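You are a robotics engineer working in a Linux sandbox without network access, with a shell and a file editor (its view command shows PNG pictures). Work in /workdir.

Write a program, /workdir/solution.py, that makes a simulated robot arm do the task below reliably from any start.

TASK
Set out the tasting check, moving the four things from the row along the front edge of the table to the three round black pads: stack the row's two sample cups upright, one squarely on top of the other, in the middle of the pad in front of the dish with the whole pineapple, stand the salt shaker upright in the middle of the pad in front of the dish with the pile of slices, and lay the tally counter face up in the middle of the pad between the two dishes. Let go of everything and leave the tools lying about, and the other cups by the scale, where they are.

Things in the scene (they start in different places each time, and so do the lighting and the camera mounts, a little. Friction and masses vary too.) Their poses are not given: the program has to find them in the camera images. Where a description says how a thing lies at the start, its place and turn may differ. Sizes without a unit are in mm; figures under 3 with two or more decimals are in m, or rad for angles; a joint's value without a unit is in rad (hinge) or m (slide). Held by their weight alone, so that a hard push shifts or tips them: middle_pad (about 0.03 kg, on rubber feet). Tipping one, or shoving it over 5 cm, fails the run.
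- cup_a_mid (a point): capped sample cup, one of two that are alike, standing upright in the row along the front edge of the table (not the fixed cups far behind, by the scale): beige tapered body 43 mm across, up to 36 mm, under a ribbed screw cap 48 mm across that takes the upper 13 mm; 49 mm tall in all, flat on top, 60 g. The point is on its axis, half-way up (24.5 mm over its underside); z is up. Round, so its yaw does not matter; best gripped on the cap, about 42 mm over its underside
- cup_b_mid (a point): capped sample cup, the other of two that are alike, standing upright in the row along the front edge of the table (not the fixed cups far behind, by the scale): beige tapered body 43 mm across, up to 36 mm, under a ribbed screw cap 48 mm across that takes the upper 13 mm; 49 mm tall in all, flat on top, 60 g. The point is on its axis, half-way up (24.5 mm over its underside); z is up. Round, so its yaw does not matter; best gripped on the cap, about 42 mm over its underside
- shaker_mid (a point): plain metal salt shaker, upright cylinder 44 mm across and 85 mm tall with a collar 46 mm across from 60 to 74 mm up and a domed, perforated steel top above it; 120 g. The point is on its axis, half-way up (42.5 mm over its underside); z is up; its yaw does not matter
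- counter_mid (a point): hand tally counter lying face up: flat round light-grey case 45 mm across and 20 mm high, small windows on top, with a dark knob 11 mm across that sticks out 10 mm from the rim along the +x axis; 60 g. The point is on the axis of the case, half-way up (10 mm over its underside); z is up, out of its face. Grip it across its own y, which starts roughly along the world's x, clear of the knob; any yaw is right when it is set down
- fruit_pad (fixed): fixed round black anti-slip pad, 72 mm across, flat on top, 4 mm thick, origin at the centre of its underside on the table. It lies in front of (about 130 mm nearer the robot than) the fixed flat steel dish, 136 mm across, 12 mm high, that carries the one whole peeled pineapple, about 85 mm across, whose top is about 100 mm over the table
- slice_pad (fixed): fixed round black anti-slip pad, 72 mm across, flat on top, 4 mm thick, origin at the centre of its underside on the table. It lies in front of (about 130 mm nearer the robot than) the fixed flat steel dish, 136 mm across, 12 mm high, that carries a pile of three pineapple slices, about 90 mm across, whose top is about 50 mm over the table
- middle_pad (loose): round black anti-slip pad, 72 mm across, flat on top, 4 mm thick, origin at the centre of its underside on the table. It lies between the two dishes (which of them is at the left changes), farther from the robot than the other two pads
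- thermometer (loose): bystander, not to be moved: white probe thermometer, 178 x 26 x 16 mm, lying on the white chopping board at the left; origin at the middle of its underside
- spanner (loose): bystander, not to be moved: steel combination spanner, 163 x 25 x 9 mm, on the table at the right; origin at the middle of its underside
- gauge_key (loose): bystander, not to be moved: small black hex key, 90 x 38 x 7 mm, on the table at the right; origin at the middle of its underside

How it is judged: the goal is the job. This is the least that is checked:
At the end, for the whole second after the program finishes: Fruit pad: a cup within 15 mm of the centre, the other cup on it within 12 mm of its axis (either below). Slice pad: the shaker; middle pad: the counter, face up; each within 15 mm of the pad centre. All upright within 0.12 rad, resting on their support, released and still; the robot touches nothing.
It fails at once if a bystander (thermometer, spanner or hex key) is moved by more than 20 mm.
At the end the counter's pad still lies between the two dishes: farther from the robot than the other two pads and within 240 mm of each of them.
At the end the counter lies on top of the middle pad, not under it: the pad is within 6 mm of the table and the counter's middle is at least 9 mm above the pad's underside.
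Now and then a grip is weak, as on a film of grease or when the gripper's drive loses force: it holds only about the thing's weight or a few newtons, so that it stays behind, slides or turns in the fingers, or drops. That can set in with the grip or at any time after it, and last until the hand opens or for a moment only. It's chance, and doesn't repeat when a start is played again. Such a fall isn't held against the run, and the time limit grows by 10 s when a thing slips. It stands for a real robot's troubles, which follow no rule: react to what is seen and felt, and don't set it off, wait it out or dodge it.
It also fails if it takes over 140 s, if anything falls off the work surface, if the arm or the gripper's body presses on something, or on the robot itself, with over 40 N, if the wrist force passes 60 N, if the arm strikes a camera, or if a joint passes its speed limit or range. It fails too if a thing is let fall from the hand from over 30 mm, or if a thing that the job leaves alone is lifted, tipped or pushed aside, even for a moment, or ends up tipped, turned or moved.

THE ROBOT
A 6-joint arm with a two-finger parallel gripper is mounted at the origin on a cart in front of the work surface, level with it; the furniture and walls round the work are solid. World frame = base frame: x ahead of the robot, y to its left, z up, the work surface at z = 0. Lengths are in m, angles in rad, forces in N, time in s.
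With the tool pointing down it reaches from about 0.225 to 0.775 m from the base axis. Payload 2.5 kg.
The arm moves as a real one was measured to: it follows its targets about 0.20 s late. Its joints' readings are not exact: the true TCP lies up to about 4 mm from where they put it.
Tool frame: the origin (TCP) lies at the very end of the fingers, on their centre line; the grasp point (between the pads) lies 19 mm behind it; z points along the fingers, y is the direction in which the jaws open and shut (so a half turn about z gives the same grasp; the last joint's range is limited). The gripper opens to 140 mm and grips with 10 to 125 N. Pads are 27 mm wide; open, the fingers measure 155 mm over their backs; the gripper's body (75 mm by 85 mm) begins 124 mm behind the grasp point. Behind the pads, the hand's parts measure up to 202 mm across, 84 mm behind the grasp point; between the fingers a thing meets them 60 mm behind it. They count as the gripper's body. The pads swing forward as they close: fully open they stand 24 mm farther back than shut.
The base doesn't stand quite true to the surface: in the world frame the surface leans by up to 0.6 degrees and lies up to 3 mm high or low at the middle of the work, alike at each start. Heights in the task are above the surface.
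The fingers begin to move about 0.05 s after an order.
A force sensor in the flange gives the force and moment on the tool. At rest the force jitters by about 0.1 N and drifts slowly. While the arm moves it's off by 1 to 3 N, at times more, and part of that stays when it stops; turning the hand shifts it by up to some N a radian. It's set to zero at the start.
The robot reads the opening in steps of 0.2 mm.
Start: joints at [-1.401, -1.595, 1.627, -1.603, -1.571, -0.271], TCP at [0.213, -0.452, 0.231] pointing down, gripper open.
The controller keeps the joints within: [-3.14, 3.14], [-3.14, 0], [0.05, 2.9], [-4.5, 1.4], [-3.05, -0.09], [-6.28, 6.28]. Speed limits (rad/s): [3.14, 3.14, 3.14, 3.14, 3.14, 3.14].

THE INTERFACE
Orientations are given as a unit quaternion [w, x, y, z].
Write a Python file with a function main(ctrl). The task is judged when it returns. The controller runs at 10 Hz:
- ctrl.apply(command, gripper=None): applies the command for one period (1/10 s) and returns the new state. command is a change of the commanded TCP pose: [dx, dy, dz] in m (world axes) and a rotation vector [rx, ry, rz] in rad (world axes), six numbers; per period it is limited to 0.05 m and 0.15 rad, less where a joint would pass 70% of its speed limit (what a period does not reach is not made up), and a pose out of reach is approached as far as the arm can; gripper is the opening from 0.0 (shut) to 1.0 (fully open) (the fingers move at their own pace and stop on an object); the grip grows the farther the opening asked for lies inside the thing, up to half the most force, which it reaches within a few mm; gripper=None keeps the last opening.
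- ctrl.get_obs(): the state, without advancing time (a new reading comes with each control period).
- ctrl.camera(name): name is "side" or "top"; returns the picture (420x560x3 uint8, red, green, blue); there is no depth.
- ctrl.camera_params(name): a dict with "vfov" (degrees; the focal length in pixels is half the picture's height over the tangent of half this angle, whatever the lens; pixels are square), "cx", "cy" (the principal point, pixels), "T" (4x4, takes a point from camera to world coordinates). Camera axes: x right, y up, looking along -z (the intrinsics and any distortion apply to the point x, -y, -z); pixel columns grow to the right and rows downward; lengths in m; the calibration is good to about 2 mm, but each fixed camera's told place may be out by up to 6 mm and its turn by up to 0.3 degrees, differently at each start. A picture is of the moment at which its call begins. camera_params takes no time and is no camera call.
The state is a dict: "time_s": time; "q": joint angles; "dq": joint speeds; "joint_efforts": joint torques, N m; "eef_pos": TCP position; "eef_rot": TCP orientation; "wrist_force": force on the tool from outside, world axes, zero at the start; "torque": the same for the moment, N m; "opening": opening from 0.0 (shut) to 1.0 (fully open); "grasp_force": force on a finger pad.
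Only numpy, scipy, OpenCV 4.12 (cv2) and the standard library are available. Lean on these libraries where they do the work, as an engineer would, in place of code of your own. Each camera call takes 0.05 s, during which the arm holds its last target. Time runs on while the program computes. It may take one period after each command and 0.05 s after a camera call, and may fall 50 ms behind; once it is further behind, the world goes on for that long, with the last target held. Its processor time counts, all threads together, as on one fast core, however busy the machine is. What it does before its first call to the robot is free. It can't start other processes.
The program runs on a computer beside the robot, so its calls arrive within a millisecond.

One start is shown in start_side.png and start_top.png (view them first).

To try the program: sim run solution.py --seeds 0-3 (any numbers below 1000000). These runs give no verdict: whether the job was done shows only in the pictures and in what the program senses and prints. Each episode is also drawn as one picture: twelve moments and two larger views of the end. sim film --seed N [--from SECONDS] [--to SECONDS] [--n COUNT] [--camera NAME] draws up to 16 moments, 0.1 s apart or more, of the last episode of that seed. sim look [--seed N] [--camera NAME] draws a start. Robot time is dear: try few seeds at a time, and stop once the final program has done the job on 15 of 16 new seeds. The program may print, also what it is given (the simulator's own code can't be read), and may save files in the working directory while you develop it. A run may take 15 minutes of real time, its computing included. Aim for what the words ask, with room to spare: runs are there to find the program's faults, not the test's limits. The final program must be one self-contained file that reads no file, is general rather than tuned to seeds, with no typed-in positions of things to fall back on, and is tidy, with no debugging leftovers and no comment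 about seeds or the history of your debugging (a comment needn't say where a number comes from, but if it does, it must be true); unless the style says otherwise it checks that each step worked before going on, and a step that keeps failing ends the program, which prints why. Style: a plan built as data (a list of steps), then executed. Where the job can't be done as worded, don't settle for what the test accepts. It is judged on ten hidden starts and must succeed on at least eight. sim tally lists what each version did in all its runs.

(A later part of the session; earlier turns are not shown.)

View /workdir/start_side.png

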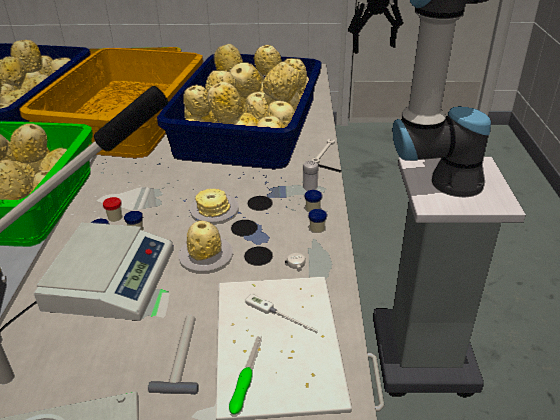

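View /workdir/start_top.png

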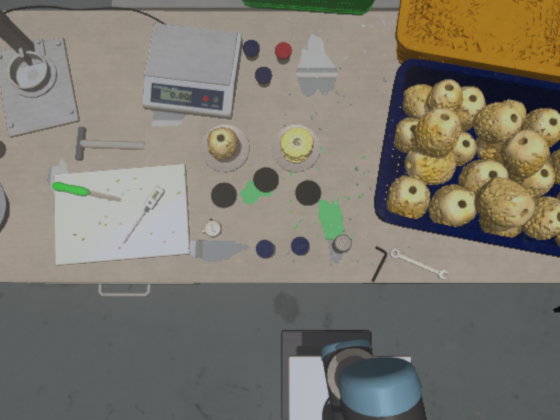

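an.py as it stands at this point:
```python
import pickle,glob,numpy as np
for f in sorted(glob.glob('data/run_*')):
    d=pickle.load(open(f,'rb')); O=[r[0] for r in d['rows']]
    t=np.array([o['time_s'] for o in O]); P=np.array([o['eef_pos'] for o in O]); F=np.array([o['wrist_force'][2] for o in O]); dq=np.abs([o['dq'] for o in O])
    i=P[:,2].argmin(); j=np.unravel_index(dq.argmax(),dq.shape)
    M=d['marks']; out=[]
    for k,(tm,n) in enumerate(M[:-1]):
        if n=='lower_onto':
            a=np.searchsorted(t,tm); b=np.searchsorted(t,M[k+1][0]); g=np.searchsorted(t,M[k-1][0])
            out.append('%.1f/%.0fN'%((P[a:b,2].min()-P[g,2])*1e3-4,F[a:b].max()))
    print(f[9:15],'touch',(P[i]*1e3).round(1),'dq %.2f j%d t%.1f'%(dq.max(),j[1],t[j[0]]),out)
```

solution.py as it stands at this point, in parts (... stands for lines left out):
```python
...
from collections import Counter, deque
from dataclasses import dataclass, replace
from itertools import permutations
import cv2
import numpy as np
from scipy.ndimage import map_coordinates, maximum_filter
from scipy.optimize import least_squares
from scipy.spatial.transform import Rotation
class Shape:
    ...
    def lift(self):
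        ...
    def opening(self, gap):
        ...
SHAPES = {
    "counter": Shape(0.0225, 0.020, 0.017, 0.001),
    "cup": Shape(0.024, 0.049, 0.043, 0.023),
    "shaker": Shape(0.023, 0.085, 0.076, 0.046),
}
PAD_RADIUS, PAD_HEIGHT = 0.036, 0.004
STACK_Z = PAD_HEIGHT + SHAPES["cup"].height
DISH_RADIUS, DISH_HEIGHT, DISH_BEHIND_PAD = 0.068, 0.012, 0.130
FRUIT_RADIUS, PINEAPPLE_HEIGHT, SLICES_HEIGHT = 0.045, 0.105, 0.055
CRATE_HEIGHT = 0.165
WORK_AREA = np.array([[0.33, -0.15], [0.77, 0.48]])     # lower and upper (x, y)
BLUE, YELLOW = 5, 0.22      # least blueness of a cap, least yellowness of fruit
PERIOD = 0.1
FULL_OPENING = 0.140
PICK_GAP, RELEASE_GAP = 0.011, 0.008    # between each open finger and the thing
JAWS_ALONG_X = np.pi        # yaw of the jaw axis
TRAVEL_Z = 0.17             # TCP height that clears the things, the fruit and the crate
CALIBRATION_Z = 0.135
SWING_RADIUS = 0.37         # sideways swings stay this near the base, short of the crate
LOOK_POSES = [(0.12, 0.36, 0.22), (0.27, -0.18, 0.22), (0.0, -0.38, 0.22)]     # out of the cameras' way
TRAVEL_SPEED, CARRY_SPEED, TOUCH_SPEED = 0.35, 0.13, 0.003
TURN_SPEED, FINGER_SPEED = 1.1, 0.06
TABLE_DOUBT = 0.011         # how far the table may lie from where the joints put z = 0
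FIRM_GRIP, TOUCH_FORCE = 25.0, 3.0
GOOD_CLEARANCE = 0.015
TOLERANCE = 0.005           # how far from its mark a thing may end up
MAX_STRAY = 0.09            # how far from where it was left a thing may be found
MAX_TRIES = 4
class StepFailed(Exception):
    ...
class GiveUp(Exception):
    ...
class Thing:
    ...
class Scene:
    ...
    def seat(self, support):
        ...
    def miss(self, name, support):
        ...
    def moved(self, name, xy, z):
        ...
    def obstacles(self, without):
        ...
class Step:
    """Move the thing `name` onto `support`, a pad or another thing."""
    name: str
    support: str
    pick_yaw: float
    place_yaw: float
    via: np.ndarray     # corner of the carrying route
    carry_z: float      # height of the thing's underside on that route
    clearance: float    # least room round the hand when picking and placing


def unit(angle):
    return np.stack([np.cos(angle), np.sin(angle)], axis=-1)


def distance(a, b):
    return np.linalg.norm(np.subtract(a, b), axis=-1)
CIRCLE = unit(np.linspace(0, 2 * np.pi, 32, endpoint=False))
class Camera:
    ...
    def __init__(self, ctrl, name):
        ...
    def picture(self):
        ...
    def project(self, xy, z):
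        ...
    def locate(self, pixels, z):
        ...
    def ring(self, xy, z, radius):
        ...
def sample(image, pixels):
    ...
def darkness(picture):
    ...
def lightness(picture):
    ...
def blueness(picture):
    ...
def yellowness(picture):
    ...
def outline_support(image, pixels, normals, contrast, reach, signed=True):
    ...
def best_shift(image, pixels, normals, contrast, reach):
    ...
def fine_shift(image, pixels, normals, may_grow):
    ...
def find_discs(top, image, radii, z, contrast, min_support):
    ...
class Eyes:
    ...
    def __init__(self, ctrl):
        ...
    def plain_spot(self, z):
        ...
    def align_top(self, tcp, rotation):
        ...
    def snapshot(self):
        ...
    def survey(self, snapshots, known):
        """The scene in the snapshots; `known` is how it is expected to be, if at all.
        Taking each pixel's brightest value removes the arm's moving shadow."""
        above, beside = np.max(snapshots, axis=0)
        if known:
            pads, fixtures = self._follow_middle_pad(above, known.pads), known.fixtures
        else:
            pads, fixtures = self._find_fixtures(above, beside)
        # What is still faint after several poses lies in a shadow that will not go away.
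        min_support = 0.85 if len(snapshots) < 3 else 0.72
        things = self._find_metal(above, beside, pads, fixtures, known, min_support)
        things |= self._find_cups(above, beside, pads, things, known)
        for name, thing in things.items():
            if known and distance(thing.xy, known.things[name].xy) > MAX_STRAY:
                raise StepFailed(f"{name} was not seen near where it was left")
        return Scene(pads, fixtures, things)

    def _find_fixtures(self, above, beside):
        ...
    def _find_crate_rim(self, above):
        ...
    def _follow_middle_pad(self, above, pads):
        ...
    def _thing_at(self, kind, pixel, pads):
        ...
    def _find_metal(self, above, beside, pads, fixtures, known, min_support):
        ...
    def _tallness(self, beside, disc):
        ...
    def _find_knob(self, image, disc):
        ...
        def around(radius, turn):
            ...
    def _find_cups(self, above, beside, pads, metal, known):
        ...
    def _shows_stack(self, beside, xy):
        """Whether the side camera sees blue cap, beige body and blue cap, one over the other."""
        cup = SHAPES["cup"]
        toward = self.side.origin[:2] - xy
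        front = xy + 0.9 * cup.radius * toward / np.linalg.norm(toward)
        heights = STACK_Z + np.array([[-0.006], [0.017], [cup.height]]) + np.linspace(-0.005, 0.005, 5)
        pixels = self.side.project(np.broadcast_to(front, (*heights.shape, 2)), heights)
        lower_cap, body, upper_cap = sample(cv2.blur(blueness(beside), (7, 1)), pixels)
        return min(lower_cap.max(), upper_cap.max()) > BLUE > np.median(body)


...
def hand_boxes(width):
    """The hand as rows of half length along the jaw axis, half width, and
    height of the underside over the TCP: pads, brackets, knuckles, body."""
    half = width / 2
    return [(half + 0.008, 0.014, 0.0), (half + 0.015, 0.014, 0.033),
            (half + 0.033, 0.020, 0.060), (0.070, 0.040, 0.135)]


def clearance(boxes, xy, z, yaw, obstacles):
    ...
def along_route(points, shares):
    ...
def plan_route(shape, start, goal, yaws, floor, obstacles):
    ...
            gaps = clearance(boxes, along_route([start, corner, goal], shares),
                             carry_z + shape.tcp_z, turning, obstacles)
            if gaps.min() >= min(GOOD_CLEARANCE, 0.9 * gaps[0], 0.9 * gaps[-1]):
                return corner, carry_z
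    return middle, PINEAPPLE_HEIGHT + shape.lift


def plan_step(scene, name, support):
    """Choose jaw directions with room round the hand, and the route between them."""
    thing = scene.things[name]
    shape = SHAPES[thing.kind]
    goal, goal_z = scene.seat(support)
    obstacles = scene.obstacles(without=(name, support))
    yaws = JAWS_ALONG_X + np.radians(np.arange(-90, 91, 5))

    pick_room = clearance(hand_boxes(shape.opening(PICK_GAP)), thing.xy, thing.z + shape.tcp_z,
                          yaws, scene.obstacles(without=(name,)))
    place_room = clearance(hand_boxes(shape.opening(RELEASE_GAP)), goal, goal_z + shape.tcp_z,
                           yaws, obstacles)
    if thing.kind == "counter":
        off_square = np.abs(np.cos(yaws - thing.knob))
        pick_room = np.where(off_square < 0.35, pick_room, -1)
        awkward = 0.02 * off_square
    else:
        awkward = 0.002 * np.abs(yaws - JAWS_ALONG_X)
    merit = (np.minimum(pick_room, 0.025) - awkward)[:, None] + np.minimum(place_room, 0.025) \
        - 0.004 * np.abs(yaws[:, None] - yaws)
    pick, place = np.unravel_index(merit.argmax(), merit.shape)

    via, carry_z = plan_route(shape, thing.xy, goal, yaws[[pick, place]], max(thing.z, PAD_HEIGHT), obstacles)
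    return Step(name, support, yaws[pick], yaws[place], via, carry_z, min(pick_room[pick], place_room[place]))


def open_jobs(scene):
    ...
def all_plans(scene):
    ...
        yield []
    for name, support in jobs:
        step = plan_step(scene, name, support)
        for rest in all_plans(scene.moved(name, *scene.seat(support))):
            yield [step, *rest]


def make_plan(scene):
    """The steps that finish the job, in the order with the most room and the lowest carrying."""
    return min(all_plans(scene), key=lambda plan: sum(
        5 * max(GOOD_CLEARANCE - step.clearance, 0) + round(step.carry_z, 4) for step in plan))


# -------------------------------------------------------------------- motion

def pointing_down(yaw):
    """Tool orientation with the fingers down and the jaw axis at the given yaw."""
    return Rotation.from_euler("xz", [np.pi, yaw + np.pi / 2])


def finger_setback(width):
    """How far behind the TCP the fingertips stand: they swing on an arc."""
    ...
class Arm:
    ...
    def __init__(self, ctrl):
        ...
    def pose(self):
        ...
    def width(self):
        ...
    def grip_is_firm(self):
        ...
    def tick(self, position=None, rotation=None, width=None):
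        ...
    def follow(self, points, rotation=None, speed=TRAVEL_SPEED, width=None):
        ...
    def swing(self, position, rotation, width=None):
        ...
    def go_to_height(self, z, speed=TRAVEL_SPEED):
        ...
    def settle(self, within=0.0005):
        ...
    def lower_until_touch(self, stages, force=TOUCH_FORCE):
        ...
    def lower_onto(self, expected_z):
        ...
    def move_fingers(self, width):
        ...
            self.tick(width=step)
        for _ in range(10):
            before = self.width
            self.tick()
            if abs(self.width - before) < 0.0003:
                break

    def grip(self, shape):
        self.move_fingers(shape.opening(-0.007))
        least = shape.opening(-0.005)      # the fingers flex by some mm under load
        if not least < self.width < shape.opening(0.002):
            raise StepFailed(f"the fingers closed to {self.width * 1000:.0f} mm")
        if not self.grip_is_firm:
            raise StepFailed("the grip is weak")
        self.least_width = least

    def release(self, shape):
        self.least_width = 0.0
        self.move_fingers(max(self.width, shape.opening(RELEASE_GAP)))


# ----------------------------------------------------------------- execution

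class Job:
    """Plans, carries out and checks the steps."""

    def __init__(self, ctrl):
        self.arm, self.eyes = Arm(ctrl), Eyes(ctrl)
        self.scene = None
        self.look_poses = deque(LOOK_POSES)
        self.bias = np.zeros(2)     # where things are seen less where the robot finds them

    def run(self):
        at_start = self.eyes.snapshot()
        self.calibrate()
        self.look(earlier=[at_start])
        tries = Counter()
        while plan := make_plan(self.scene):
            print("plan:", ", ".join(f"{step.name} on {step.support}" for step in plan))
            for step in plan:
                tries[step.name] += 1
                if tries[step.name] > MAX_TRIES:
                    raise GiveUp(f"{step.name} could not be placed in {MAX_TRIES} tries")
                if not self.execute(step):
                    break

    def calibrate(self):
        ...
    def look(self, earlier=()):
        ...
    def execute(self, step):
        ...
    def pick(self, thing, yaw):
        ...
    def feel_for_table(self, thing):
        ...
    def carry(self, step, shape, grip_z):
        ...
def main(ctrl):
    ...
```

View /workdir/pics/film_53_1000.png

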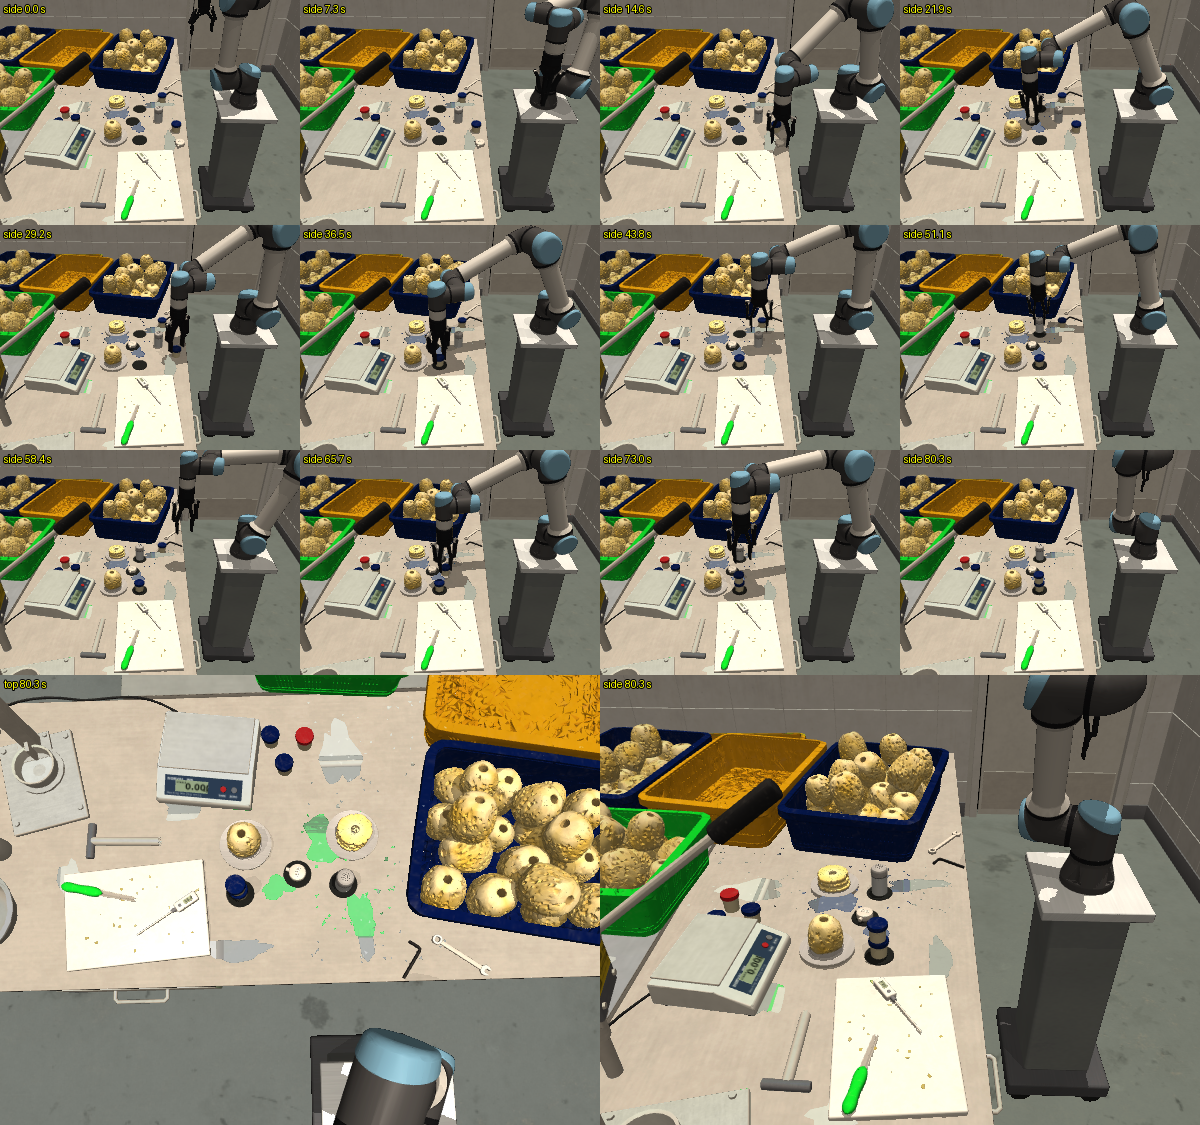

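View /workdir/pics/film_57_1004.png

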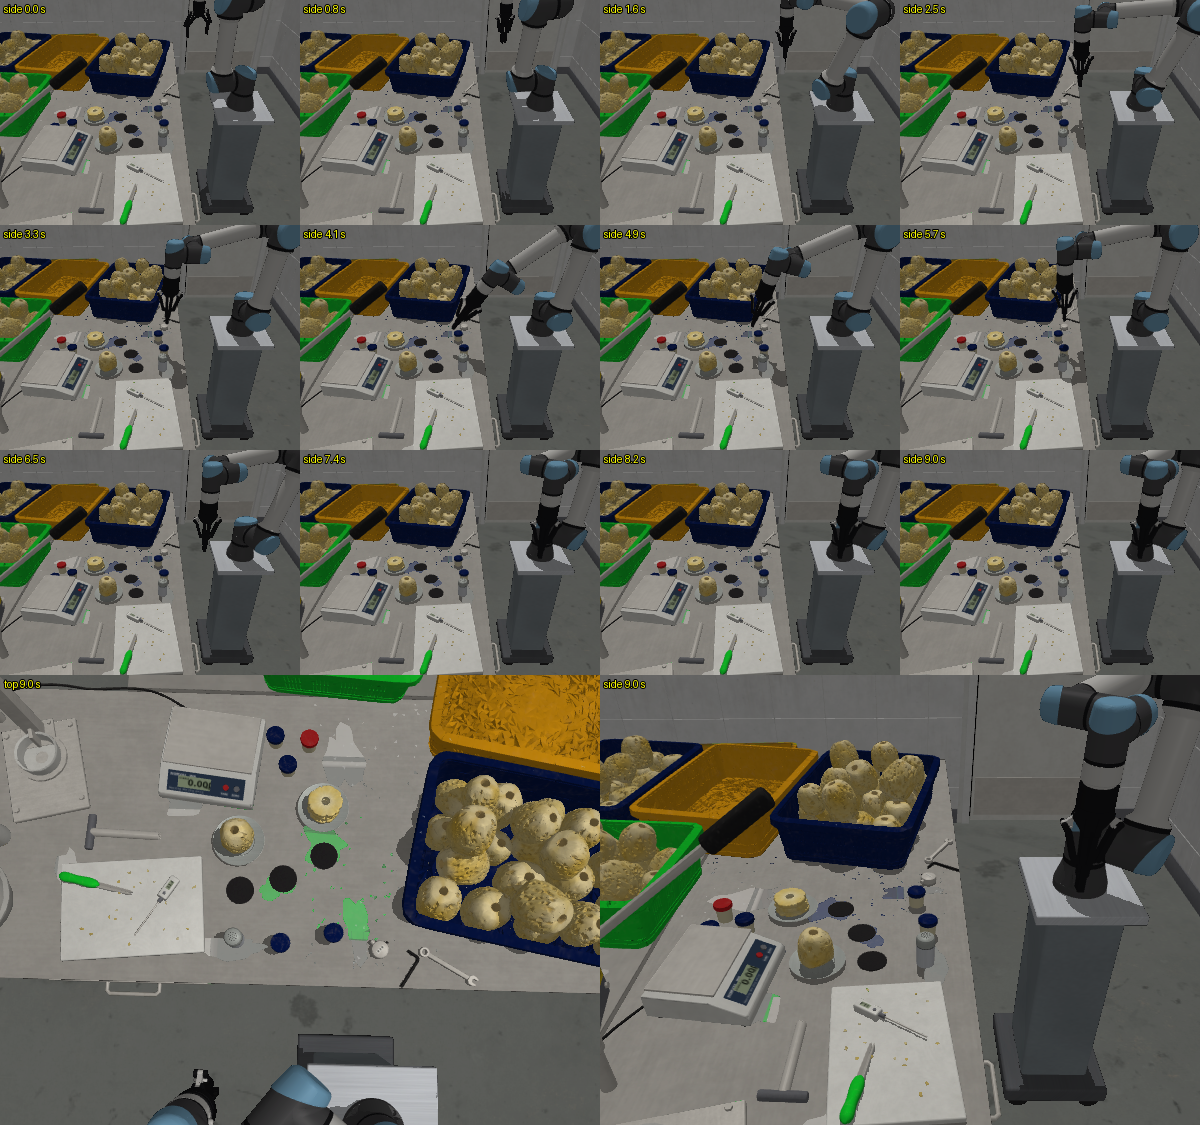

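```bash
cd /workdir; mkdir -p old; mv data/run_* old/; cat solution.py devtail.py > dev.py; sim run dev.py --seeds 1000 | grep -v '^      t='; mv data/run_* old/r1000.pkl; sim run dev.py --seeds 1004; mv data/run_* old/r1004.pkl
python3 - <<'E'
import pickle,numpy as np,glob
from solution import *
np.set_printoptions(precision=0,suppress=True,linewidth=200)
d=pickle.load(open('data/start0.pkl','rb'))
class C:
    def camera(s,n): return d[n][0]
    def camera_params(s,n): return d[n+'_p']
top=Eyes(C()).top; R=[];S=[]
for f in sorted(glob.glob('looks/*.png')):
    a=cv2.imread(f)[...,::-1].astype('f4')
    r,m,l=sorted(top.locate(find_discs(top,darkness(a),[.036],.004,8,.7)[:3],.004),key=lambda p:p[1])
    _,_,st,ce=cv2.connectedComponentsWithStats(np.uint8(yellowness(a)>YELLOW)); B=top.locate(ce[st[:,4]>300],.055)
    fr=[B[distance(B,p+[.13,0]).argmin()] for p in(r,l)]
    R.append(np.r_[fr[0]-r,fr[1]-l,m[0]-max(r[0],l[0]),m[0]-(r[0]+l[0])/2,np.hypot(*m)-max(np.hypot(*r),np.hypot(*l)),m[1]-r[1],l[1]-m[1],distance(m,r),distance(m,l)]*1e3)
R=np.array(R); print(np.percentile(R,[0,2,10,50,90,100],axis=0)); print(np.sort(R[:,4])[:15])
E
```

```text
seed 1000: ran (87.7 s, 0.4 s of it while the program computed)
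  peaks (forces smoothed over 0.04 s; joint_speed as a share of its limit): {'wrist_N': 11.85, 'joint_speed': 0.5}
  printed:
      cal True [-2. -1.  0.]
    plan: counter on middle, cup_a on fruit, shaker on slice, cup_b on cup_a
    counter is 0.5 mm from its mark
    cup_a: the grip is weak
    cup_a is 195.0 mm from its mark
    plan: cup_a on fruit, shaker on slice, cup_b on cup_a
    cup_a is 0.9 mm from its mark
    shaker is 1.4 mm from its mark
    looking: the two cups were not both seen upright
    looking: the two cups were not both seen upright
    looking: the two cups were not both seen upright
    stopped: something is out of sight or has fallen over
seed 1000 drawn, picture: /workdir/pics/film_58_1000.png
1 run
seed 1004: ran (9.02 s, 0.53 s of it while the program computed)
  peaks (forces smoothed over 0.04 s; joint_speed as a share of its limit): {'wrist_N': 2.44, 'joint_speed': 0.51}
  printed:
      cal True [4.7 8.2 0. ]
      t=7.3 {'counter': [-177.8, -249.0, 0], 'shaker': [-225.2, 220.0, 0], 'cup_a': [-136.3, -108.5, 0], 'cup_b': [-108.4, -239.3, 0]}
    plan: counter on middle, cup_a on fruit, cup_b on cup_a, shaker on slice
    stopped: there is no room for the fingers to move counter
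seed 1004 drawn, picture: /workdir/pics/film_59_1004.png
1 run
[[102. -77.  96. -82.  31.  33. -34.  84.  65. 101. 101.]
 [107. -54. 114. -55.  32.  39. -33.  86.  68. 106. 106.]
 [117. -34. 118. -30.  36.  46. -11. 101.  81. 114. 113.]
 [124.   2. 123.  -2.  58.  70.  23. 132. 119. 151. 148.]
 [129.  41. 128.  32. 100. 110.  61. 171. 165. 196. 197.]
 [132.  70. 131.  50. 136. 148. 104. 221. 200. 236. 247.]]
[31. 31. 32. 33. 33. 34. 34. 34. 35. 35. 36. 36. 36. 36. 37.]
```

```bash
cd /workdir; cat > rp2.py <<'E'
import pickle,numpy as np
from solution import *
np.set_printoptions(precision=3,suppress=True,linewidth=200)
def load(f,cal):
    global d,T,S
    d=pickle.load(open(f,'rb')); T=[p.astype('f4') for t,n,p in d['pics'] if n=='top']; S=[p.astype('f4') for t,n,p in d['pics'] if n=='side']
    class C:
        def camera(s,n): return T[0]
        def camera_params(s,n): return d['par'][n]
    e=Eyes(C()); e.top.origin[:2]+=cal; return e
e=load('old/r1004.pkl',[.0047,.0082]); sc=e.survey([(T[1],S[1]),(T[4],S[2])],None)
print(sc.pads,sc.fixtures[:4],sc.things,sep='\n'); c=sc.things['counter']; ob=sc.obstacles(('counter',))
yaws=np.pi+np.radians(np.arange(-90,91,15))
for b in hand_boxes(.067): print(clearance([b],c.xy,.001,yaws,ob))
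print(ob[np.argsort(distance(ob[:,:2],c.xy))[:3]])
v=cv2.resize(T[4].astype('u1'),None,fx=3,fy=3,interpolation=cv2.INTER_CUBIC)[300:850,550:1250]
e=load('old/r1000.pkl',[-.002,-.001]); sc=e.survey([(T[1],S[1]),(T[4],S[2])],None)
im=blueness(T[-3]); D=find_discs(e.top,im,[.024],.043,3,.5)
for q in D: print(q,e.top.locate(q,.096),sc.pads['fruit'],outline_support(im,*e.top.ring(e.top.locate(q,.043),.043,.024),3,(1,1)).max(),e._shows_stack(S[-3],e.top.locate(q,.096)))
p=e.top.project(sc.pads['fruit'],.05); a=cv2.resize(cv2.getRectSubPix(T[-3].astype('u1'),(50,50),tuple(p)),(550,550),interpolation=cv2.INTER_CUBIC)
p=e.side.project(sc.pads['fruit'],.05); b=cv2.resize(cv2.getRectSubPix(S[-3].astype('u1'),(50,50),tuple(p)),(550,550),interpolation=cv2.INTER_NEAREST)
cv2.imwrite('z.png',np.hstack([v,a,b])[...,::-1])
E
python3 rp2.py
```

View /workdir/z.png

```text
{'fruit': array([0.582, 0.344]), 'slice': array([0.679, 0.129]), 'middle': array([0.615, 0.234])}
[[0.711 0.353 0.045 0.105]
 [0.711 0.353 0.068 0.012]
 [0.802 0.133 0.045 0.055]
 [0.802 0.133 0.068 0.012]]
{'counter': Thing(kind='counter', xy=array([ 0.437, -0.015]), z=0.0, knob=np.float64(0.7853981633974483)), 'shaker': Thing(kind='shaker', xy=array([0.453, 0.349]), z=0.0, knob=0.0), 'cup_a': Thing(kind='cup', xy=array([0.445, 0.236]), z=0.0, knob=0.0), 'cup_b': Thing(kind='cup', xy=array([0.473, 0.105]), z=0.0, knob=0.0)}
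[0.03  0.021 0.019 0.021 0.019 0.021 0.023 0.031 0.042 0.048 0.046 0.04  0.03 ]
[0.028 0.018 0.012 0.014 0.012 0.014 0.019 0.031 0.042 0.048 0.046 0.039 0.028]
[ 0.017  0.003 -0.005 -0.004 -0.005 -0.004  0.006  0.022  0.036  0.035  0.032  0.033  0.017]
[-0.001 -0.005 -0.005 -0.005 -0.005 -0.005 -0.005  0.002  0.016  0.022  0.02   0.013 -0.001]
[[ 0.485 -0.062  0.005  0.165]
 [ 0.497 -0.05   0.005  0.165]
 [ 0.481 -0.076  0.005  0.165]]
[217.991 193.626] [0.578 0.354] [0.575 0.352] 0.9422656 False
[331.625 141.608] [0.708 0.059] [0.575 0.352] 0.6999015 False
[224.059 145.916] [0.704 0.337] [0.575 0.352] 0.5942553 False
```

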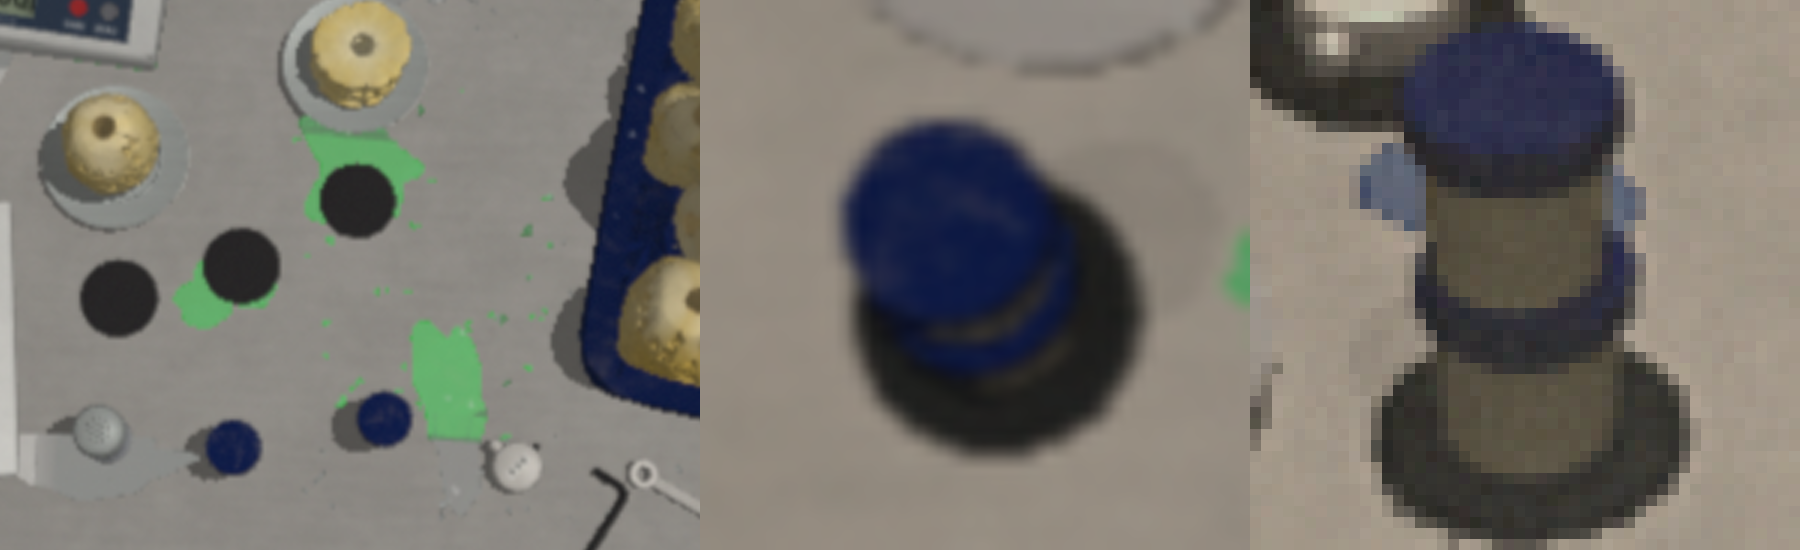

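```bash
cd /workdir; python3 - <<'E'
s=open('solution.py').read()
def rep(a,b):
    global s
    assert s.count(a)==1,a
    s=s.replace(a,b)
rep('''"""Whether the side camera sees blue cap, beige body and blue cap, one over the other."""''','''"""Whether the side camera sees a beige body between two bluer caps."""''')
rep("        return min(lower_cap.max(), upper_cap.max()) > BLUE > np.median(body)\n","        return np.median(body) < min(0, lower_cap.max() - BLUE, upper_cap.max() - BLUE)\n")
rep('''(half + 0.033, 0.020, 0.060), (0.070, 0.040, 0.135)]''','''(max(half + 0.033, 0.066), 0.020, 0.060), (0.043, 0.038, 0.135)]''')
rep("pads, brackets, knuckles, body","pads, brackets, linkage, body")
rep('''        off_square = np.abs(np.cos(yaws - thing.knob))
        pick_room = np.where(off_square < 0.35, pick_room, -1)
        awkward = 0.02 * off_square
''','''        # Best gripped square to the knob; the pads miss it up to 38 degrees from there.
        off_square = np.abs(np.cos(yaws - thing.knob))
        pick_room = np.where(off_square < np.sin(np.radians(38)), pick_room, -1)
        awkward = 0.04 * off_square ** 2
''')
rep('''    merit = (np.minimum(pick_room, 0.025) - awkward)[:, None] + np.minimum(place_room, 0.025) \\
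        - 0.004 * np.abs(yaws[:, None] - yaws)
''','''    merit = ((room_merit(pick_room) - awkward)[:, None] + room_merit(place_room)
             - 0.004 * np.abs(yaws[:, None] - yaws))
''')
rep('''def plan_step(''','''def room_merit(room):
    """More room is better up to a point, and a shortage counts heavily."""
    return np.minimum(room, 0.025) + 3 * np.minimum(room - GOOD_CLEARANCE, 0)


def plan_step(''')
rep('''        self.look(earlier=[at_start])
''','''        self.look(earlier=[at_start])
        if max(self.scene.pads, key=lambda name: self.scene.pads[name][0]) != "middle":
            print("note: the pad between the dishes is not the farthest one; it is left where it lies")
''')
open('solution.py','w').write(s)
E
python3 rp2.py | tail -3
cat > t8.py <<'E'
import pickle,numpy as np,glob
from solution import *
d=pickle.load(open('data/start0.pkl','rb'))
class C:
    def camera(s,n): return d[n][0]
    def camera_params(s,n): return d[n+'_p']
Eyes._tallness=lambda s,b,d:-10*np.median(sample(lightness(a),d+4*CIRCLE))
R=[]
for f in sorted(glob.glob('looks/*.png')):
    a=cv2.imread(f)[...,::-1].astype('f4'); e=Eyes(C())
    try: sc=e.survey([(a,a*0+100)],None)
    except StepFailed as x: print(f,x); continue
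    fx=sc.fixtures.copy(); fx[2,3]=.105; pl=make_plan(replace(sc,fixtures=fx))
    k=min(pl,key=lambda p:p.clearance); c=[p for p in pl if p.name=='counter'][0]
    R.append((round(k.clearance*1e3),k.name,f[6:9],round(max(p.carry_z for p in pl)*1e3),round(np.degrees(np.arcsin(abs(np.cos(c.pick_yaw-sc.things['counter'].knob)))))))
print(sorted(R)[:10]); print([r for r in R if r[3]>50]); print([r for r in R if r[4]>20])
E
python3 t8.py
python3 - <<'E'
import glob
exec(open('rp2.py').read().split("e=load('old/r1004")[0])
# stack test on every logged side picture, at the fruit pad
for f in sorted(glob.glob('old/*.pkl')):
    e=load(f,[0,0]); sc=e.survey([(T[1],S[1]),(T[4],S[2])],None)
    print(f,[int(e._shows_stack(s,sc.pads['fruit'])) for s in S[2:]])
e=load('old/r1004.pkl',[.0047,.0082]); print(make_plan(e.survey([(T[1],S[1]),(T[4],S[2])],None))[0])
E
```

```text
[217.991 193.626] [0.578 0.354] [0.575 0.352] 0.9422656 True
[331.625 141.608] [0.708 0.059] [0.575 0.352] 0.6999015 False
[224.059 145.916] [0.704 0.337] [0.575 0.352] 0.5942553 True
looks/117.png the shaker and the counter were not both seen upright
looks/183.png the shaker and the counter were not both seen upright
looks/204.png the shaker and the counter were not both seen upright
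[(9, 'counter', '161', 48, 36), (9, 'counter', '195', 48, 36), (11, 'counter', '201', 48, 5), (14, 'cup_a', '105', 48, 2), (16, 'counter', '131', 48, 37), (16, 'counter', '175', 48, 37), (16, 'counter', '198', 48, 0), (16, 'shaker', '112', 48, 2), (16, 'shaker', '148', 48, 2), (16, 'shaker', '157', 48, 8)]
[(19, 'counter', '164', 77, 2), (19, 'shaker', '180', 77, 2)]
[(26, 'cup_a', '100', 48, 27), (18, 'counter', '101', 48, 27), (25, 'cup_b', '103', 48, 32), (25, 'cup_a', '110', 48, 32), (26, 'cup_b', '113', 48, 27), (17, 'counter', '119', 48, 29), (18, 'counter', '121', 48, 35), (25, 'counter', '122', 48, 33), (22, 'counter', '126', 48, 22), (16, 'counter', '131', 48, 37), (18, 'counter', '138', 48, 35), (24, 'counter', '141', 48, 33), (9, 'counter', '161', 48, 36), (22, 'counter', '168', 48, 30), (16, 'counter', '175', 48, 37), (20, 'counter', '179', 48, 24), (9, 'counter', '195', 48, 36), (23, 'counter', '213', 48, 22), (22, 'counter', '214', 48, 31)]
old/r1000.pkl [0, 0, 0, 0, 0, 1, 1, 1]
old/r1004.pkl [0]
old/run_0.2939.pkl [0, 0, 0, 0, 1, 1, 1]
old/run_0.3041.pkl [0, 0, 0, 0, 0, 0, 1, 1, 1]
old/run_0.3264.pkl [0, 0, 0, 1, 1]
Step(name='cup_a', support='fruit', pick_yaw=np.float64(2.443460952792061), place_yaw=np.float64(2.443460952792061), via=array([0.514, 0.29 ]), carry_z=np.float64(0.035), clearance=np.float64(0.025133891522717597))
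```

```bash
cd /workdir; sed -i 's/awkward = 0.04 \* off_square \*\* 2/awkward = 0.035 * off_square/; s/min_support = 0.85 if len(snapshots) < 3 else 0.72/min_support = 0.8 if len(snapshots) < 3 else 0.72/' solution.py; python3 t8.py; sim run solution.py --seeds 1000,1004,161,183
```

```text
looks/117.png the shaker and the counter were not both seen upright
[(9, 'counter', '161', 48, 36), (9, 'counter', '195', 48, 36), (11, 'counter', '201', 48, 0), (14, 'cup_a', '105', 48, 2), (16, 'counter', '131', 48, 37), (16, 'counter', '175', 48, 37), (16, 'counter', '198', 48, 0), (16, 'shaker', '112', 48, 2), (16, 'shaker', '148', 48, 2), (16, 'shaker', '157', 48, 3)]
[(19, 'counter', '164', 77, 2), (19, 'shaker', '180', 77, 2)]
[(26, 'cup_a', '100', 48, 27), (18, 'counter', '101', 48, 27), (25, 'cup_b', '103', 48, 32), (25, 'cup_a', '110', 48, 32), (26, 'cup_b', '113', 48, 27), (20, 'counter', '119', 48, 34), (18, 'counter', '121', 48, 35), (25, 'counter', '122', 48, 33), (22, 'counter', '126', 48, 22), (16, 'counter', '131', 48, 37), (18, 'counter', '138', 48, 35), (24, 'counter', '141', 48, 33), (9, 'counter', '161', 48, 36), (22, 'counter', '168', 48, 30), (16, 'counter', '175', 48, 37), (20, 'counter', '179', 48, 24), (9, 'counter', '195', 48, 36), (23, 'counter', '213', 48, 22), (24, 'shaker', '214', 48, 36)]
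seed 1000: ran (76.27 s, 0.17 s of it while the program computed)
  peaks (forces smoothed over 0.04 s; joint_speed as a share of its limit): {'wrist_N': 11.07, 'joint_speed': 0.5}
  printed:
    plan: counter on middle, cup_a on fruit, shaker on slice, cup_b on cup_a
    counter is 0.5 mm from its mark
    cup_a is 1.1 mm from its mark
    shaker is 1.6 mm from its mark
    cup_b is 2.0 mm from its mark
    done: the tasting check is set out
seed 1004: ran (107.28 s, 0.68 s of it while the program computed)
  peaks (forces smoothed over 0.04 s; joint_speed as a share of its limit): {'wrist_N': 10.32, 'joint_speed': 0.51}
  printed:
    note: the pad between the dishes is not the farthest one; it is left where it lies
    plan: cup_a on fruit, cup_b on cup_a, counter on middle, shaker on slice
    cup_a: the grip is weak
    cup_a is 174.2 mm from its mark
    plan: cup_a on fruit, cup_b on cup_a, counter on middle, shaker on slice
    cup_a is 1.8 mm from its mark
    cup_b: the grip is weak
    cup_b is 267.5 mm from its mark
    plan: cup_b on cup_a, counter on middle, shaker on slice
    cup_b is 1.2 mm from its mark
    counter: the grip is weak
    counter is 304.0 mm from its mark
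    plan: counter on middle, shaker on slice
    counter is 2.0 mm from its mark
    shaker is 0.8 mm from its mark
    done: the tasting check is set out
seed 161: ran (72.35 s, 0.25 s of it while the program computed)
  peaks (forces smoothed over 0.04 s; joint_speed as a share of its limit): {'wrist_N': 19.25, 'joint_speed': 0.51}
  printed:
    plan: counter on middle, cup_a on fruit, cup_b on cup_a, shaker on slice
    counter is 1.5 mm from its mark
    cup_a is 1.0 mm from its mark
    cup_b is 0.5 mm from its mark
    shaker is 1.2 mm from its mark
    done: the tasting check is set out
seed 183: ran (75.23 s, 0.23 s of it while the program computed)
  peaks (forces smoothed over 0.04 s; joint_speed as a share of its limit): {'wrist_N': 13.28, 'joint_speed': 0.5}
  printed:
    plan: counter on middle, cup_b on fruit, cup_a on cup_b, shaker on slice
    counter is 1.0 mm from its mark
    cup_b is 1.0 mm from its mark
    cup_a is 1.6 mm from its mark
    shaker is 1.2 mm from its mark
    done: the tasting check is set out
seed 161 drawn, picture: /workdir/pics/film_63_161.png
seed 183 drawn, picture: /workdir/pics/film_63_183.png
seed 1000 drawn, picture: /workdir/pics/film_63_1000.png
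seed 1004 drawn, picture: /workdir/pics/film_63_1004.png
4 run
```

```bash
cd /workdir; python3 - <<'E'
import pickle,glob,numpy as np
for f in sorted(glob.glob('old/*.pkl')):
    d=pickle.load(open(f,'rb')); R=d['rows']
    for i,(o,c,g) in enumerate(R):
        if g is not None and 30.5<g*140<34.5 and i>0 and R[i-1][2] is not None and R[i-1][2]>g:
            print(f[4:],'%.1f'%o['time_s'],[(round(r[0]['opening']*140,1),round(r[0]['grasp_force'])) for r in R[i-2:i+4]])
E
```

View /workdir/pics/film_63_161.png

```text
r1000.pkl 15.7 [(42.8, 35), (41.2, 62), (41.2, 62), (41.2, 62), (41.2, 62), (41.2, 62)]
r1000.pkl 30.6 [(46.0, 45), (45.4, 62), (45.4, 63), (48.0, 6), (48.0, 5), (52.9, 0)]
r1000.pkl 38.9 [(46.0, 45), (45.4, 62), (45.4, 62), (45.4, 62), (45.4, 62), (45.4, 62)]
r1000.pkl 53.3 [(43.6, 35), (42.6, 62), (42.6, 62), (42.6, 62), (42.6, 62), (42.6, 62)]
r1000.pkl 69.6 [(46.2, 46), (45.6, 62), (45.6, 62), (45.6, 62), (45.6, 62), (45.4, 62)]
run_0.2939.pkl 15.4 [(42.8, 35), (41.2, 61), (41.2, 61), (41.2, 61), (41.2, 61), (41.2, 62)]
run_0.2939.pkl 18.9 [(47.6, 0), (48.0, 0), (38.0, 0), (31.0, 0), (36.6, 0), (42.6, 0)]
run_0.2939.pkl 31.3 [(42.6, 32), (40.6, 61), (40.6, 61), (40.6, 61), (40.6, 61), (40.6, 61)]
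run_0.2939.pkl 45.4 [(46.0, 46), (45.4, 62), (45.4, 62), (45.4, 62), (45.4, 62), (45.4, 62)]
run_0.2939.pkl 60.2 [(46.2, 46), (45.4, 62), (45.4, 62), (45.4, 62), (45.4, 62), (45.4, 62)]
run_0.2939.pkl 76.7 [(43.6, 34), (42.6, 62), (42.6, 62), (42.6, 62), (42.6, 62), (42.6, 62)]
run_0.2939.pkl 94.1 [(43.6, 35), (42.8, 62), (42.8, 62), (42.8, 62), (42.8, 61), (42.8, 62)]
run_0.3041.pkl 15.4 [(42.8, 35), (41.2, 62), (41.2, 62), (41.2, 62), (41.2, 61), (41.2, 62)]
run_0.3041.pkl 33.5 [(42.6, 33), (40.8, 62), (40.8, 62), (40.8, 62), (40.8, 62), (40.8, 62)]
run_0.3041.pkl 47.4 [(46.2, 47), (45.6, 62), (45.6, 62), (45.6, 62), (45.4, 62), (45.4, 62)]
run_0.3041.pkl 63.5 [(46.2, 47), (45.6, 62), (45.6, 62), (45.6, 63), (47.4, 17), (47.4, 17)]
run_0.3041.pkl 78.5 [(46.0, 46), (45.4, 62), (45.4, 63), (47.6, 13), (47.6, 12), (52.7, 0)]
run_0.3041.pkl 86.8 [(46.0, 46), (45.4, 62), (45.4, 62), (45.4, 62), (45.4, 62), (45.4, 62)]
run_0.3041.pkl 103.3 [(46.2, 47), (45.6, 62), (45.6, 62), (45.6, 62), (45.6, 62), (45.6, 62)]
run_0.3041.pkl 117.2 [(43.8, 37), (42.8, 62), (42.8, 62), (42.8, 62), (42.8, 62), (42.8, 62)]
run_0.3264.pkl 15.5 [(42.8, 35), (41.2, 62), (41.2, 62), (41.2, 62), (41.2, 62), (41.2, 62)]
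run_0.3264.pkl 30.4 [(46.0, 46), (45.4, 62), (45.4, 62), (45.4, 62), (45.4, 62), (45.4, 62)]
run_0.3264.pkl 45.4 [(46.0, 46), (45.4, 62), (45.4, 62), (45.4, 62), (45.4, 62), (45.4, 62)]
run_0.3264.pkl 62.0 [(43.8, 36), (42.8, 61), (42.8, 61), (42.8, 61), (42.8, 61), (42.8, 62)]
```

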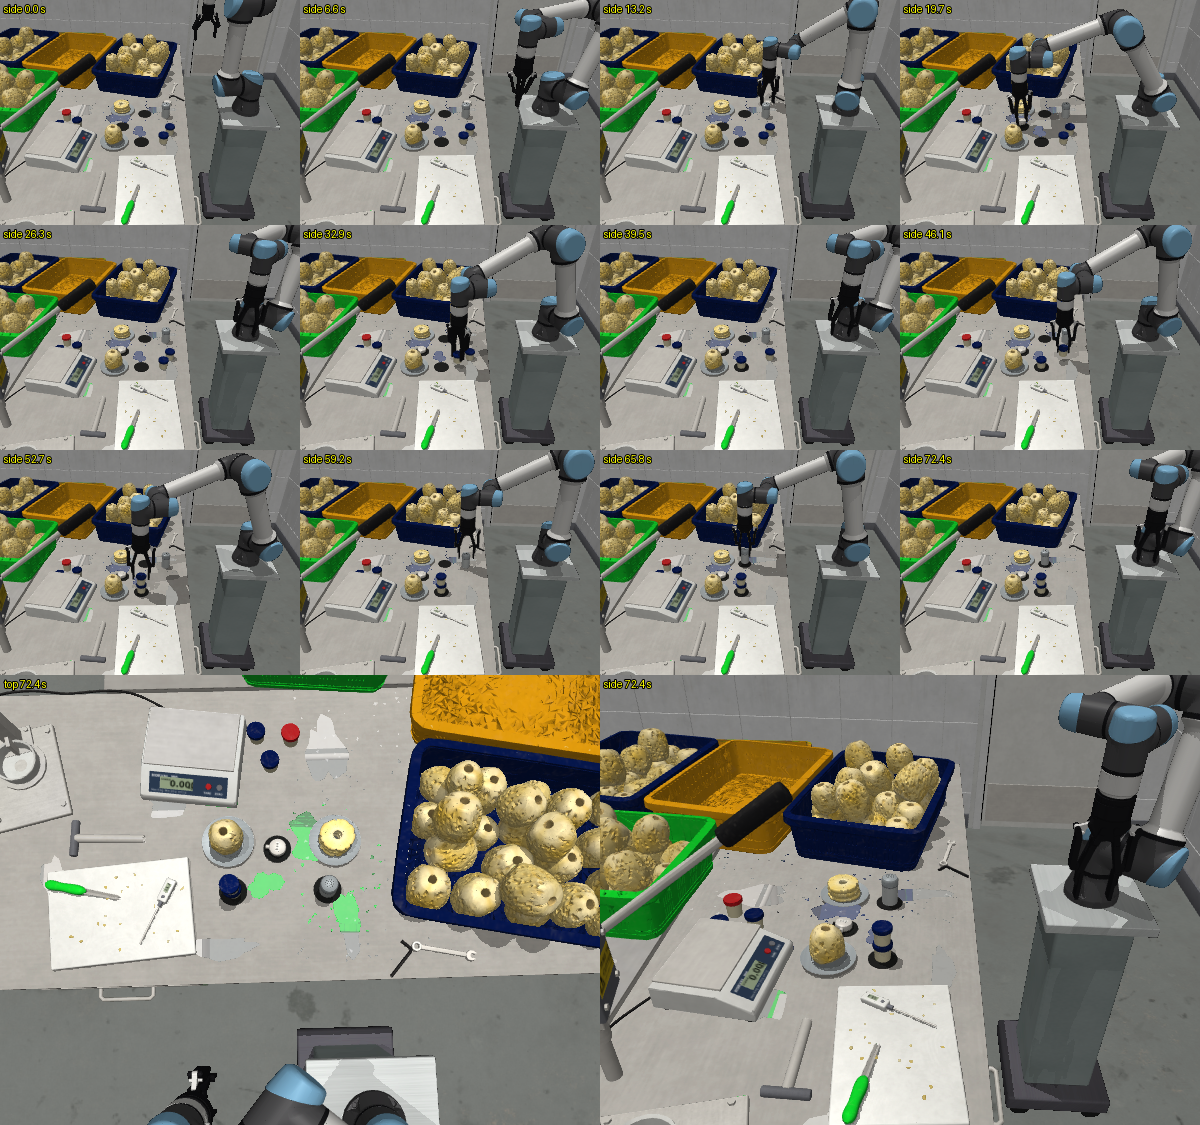

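```bash
cd /workdir; python3 - <<'E'
s=open('solution.py').read()
def rep(a,b):
    global s
    assert s.count(a)==1,a
    s=s.replace(a,b)
def between(a,b,new):
    global s
    i=s.index(a); j=s.index(b,i); s=s[:i]+new+s[j:]
between("    def grip(self","    def release",'''    def grip(self, shape):
        """Close on a thing, taking a fresh grip if the pads report a weak one."""
        least = shape.opening(-0.005)      # the fingers flex by some mm under load
        for _ in range(MAX_TRIES):
            self.move_fingers(shape.opening(-0.007))
            if not least < self.width < shape.opening(0.002):
                raise StepFailed(f"the fingers closed to {self.width * 1000:.0f} mm")
            if self.grip_is_firm:
                self.least_width = least
                return
            print(f"the grip is weak ({self.obs['grasp_force']:.0f} N)")
            self.release(shape)
        raise StepFailed("the grip stays weak")

''')
rep('''    clearance: float    # least room round the hand when picking and placing
''','''    clearance: float    # least room round the hand when picking and placing
    cost: float         # grows with tight room, an awkward grip and a high route
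''')
rep('''    return Step(name, support, yaws[pick], yaws[place], via, carry_z, min(pick_room[pick], place_room[place]))
''','''    room = min(pick_room[pick], place_room[place])
    cost = 5 * max(GOOD_CLEARANCE - room, 0) + awkward[pick] + carry_z
    return Step(name, support, yaws[pick], yaws[place], via, carry_z, room, cost)
''')
between("def make_plan","\n\n# -------------------------------------------------------------------- motion",'''def make_plan(scene):
    """The steps that finish the job, in the cheapest order."""
    return min(all_plans(scene), key=lambda plan: round(sum(step.cost for step in plan), 3))
''')
rep("# where things are seen less where the robot finds them","# seen position minus the robot's own position")
open('solution.py','w').write(s)
E
python3 t8.py; cat solution.py devtail.py > dev.py; sim run dev.py --seeds 161 | grep -v '^      t='; python3 an.py; python3 - <<'E'
import pickle,glob,numpy as np
d=pickle.load(open(glob.glob('/workdir/data/run_*')[0],'rb')); O=[r[0] for r in d['rows']]
F=np.array([o['wrist_force'] for o in O]); j=np.linalg.norm(np.diff(F,axis=0),axis=1)
print([(round(t,1),n) for t,n in d['marks']])
print([(round(O[i+1]['time_s'],1),round(float(j[i]),1)) for i in np.nonzero(j>3.5)[0]])
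E
```

```text
looks/117.png the shaker and the counter were not both seen upright
[(9, 'counter', '161', 48, 36), (9, 'counter', '195', 48, 36), (11, 'counter', '201', 48, 0), (14, 'cup_a', '105', 48, 2), (15, 'cup_b', '138', 48, 0), (16, 'counter', '131', 48, 37), (16, 'counter', '175', 48, 37), (16, 'counter', '198', 48, 0), (16, 'shaker', '112', 48, 2), (16, 'shaker', '148', 48, 2)]
[(19, 'counter', '164', 77, 2), (19, 'shaker', '180', 77, 2)]
[(18, 'counter', '101', 48, 27), (16, 'counter', '131', 48, 37), (9, 'counter', '161', 48, 36), (22, 'counter', '168', 48, 30), (16, 'counter', '175', 48, 37), (9, 'counter', '195', 48, 36), (24, 'shaker', '214', 48, 36)]
seed 161: ran (73.84 s, 0.44 s of it while the program computed)
  peaks (forces smoothed over 0.04 s; joint_speed as a share of its limit): {'wrist_N': 13.38, 'joint_speed': 0.51}
  printed:
      cal True [1.8 1.  0. ]
    plan: counter on middle, cup_a on fruit, cup_b on cup_a, shaker on slice
    counter is 1.5 mm from its mark
    cup_a is 1.2 mm from its mark
    cup_b is 0.4 mm from its mark
    shaker is 1.3 mm from its mark
    done: the tasting check is set out
seed 161 drawn, picture: /workdir/pics/film_64_161.png
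1 run
0.3195 touch [448.6 -18.2   1. ] dq 1.57 j3 t3.6 ['1.4/5N', '0.9/6N', '49.5/6N', '1.0/10N']
[(5.2, 'look'), (7.5, 'pick'), (15.7, 'carry'), (19.7, 'lower_onto'), (23.8, 'look'), (26.4, 'pick'), (31.6, 'carry'), (34.0, 'lower_onto'), (38.8, 'look'), (41.2, 'pick'), (46.1, 'carry'), (49.5, 'lower_onto'), (54.5, 'look'), (56.7, 'pick'), (61.9, 'carry'), (64.4, 'lower_onto'), (70.2, 'look')]
[(14.2, 6.8), (14.3, 4.0), (14.4, 10.9), (15.4, 6.9), (15.8, 6.4), (15.9, 4.2), (22.2, 4.5), (22.4, 4.7), (31.3, 4.9), (31.7, 3.7), (37.2, 4.1), (37.4, 4.6), (45.8, 5.8), (46.2, 4.4), (53.1, 4.5), (53.3, 4.7), (61.6, 5.7), (62.0, 5.6), (62.1, 3.5), (68.7, 8.6), (68.8, 4.0), (68.9, 7.1), (69.0, 4.1)]
```

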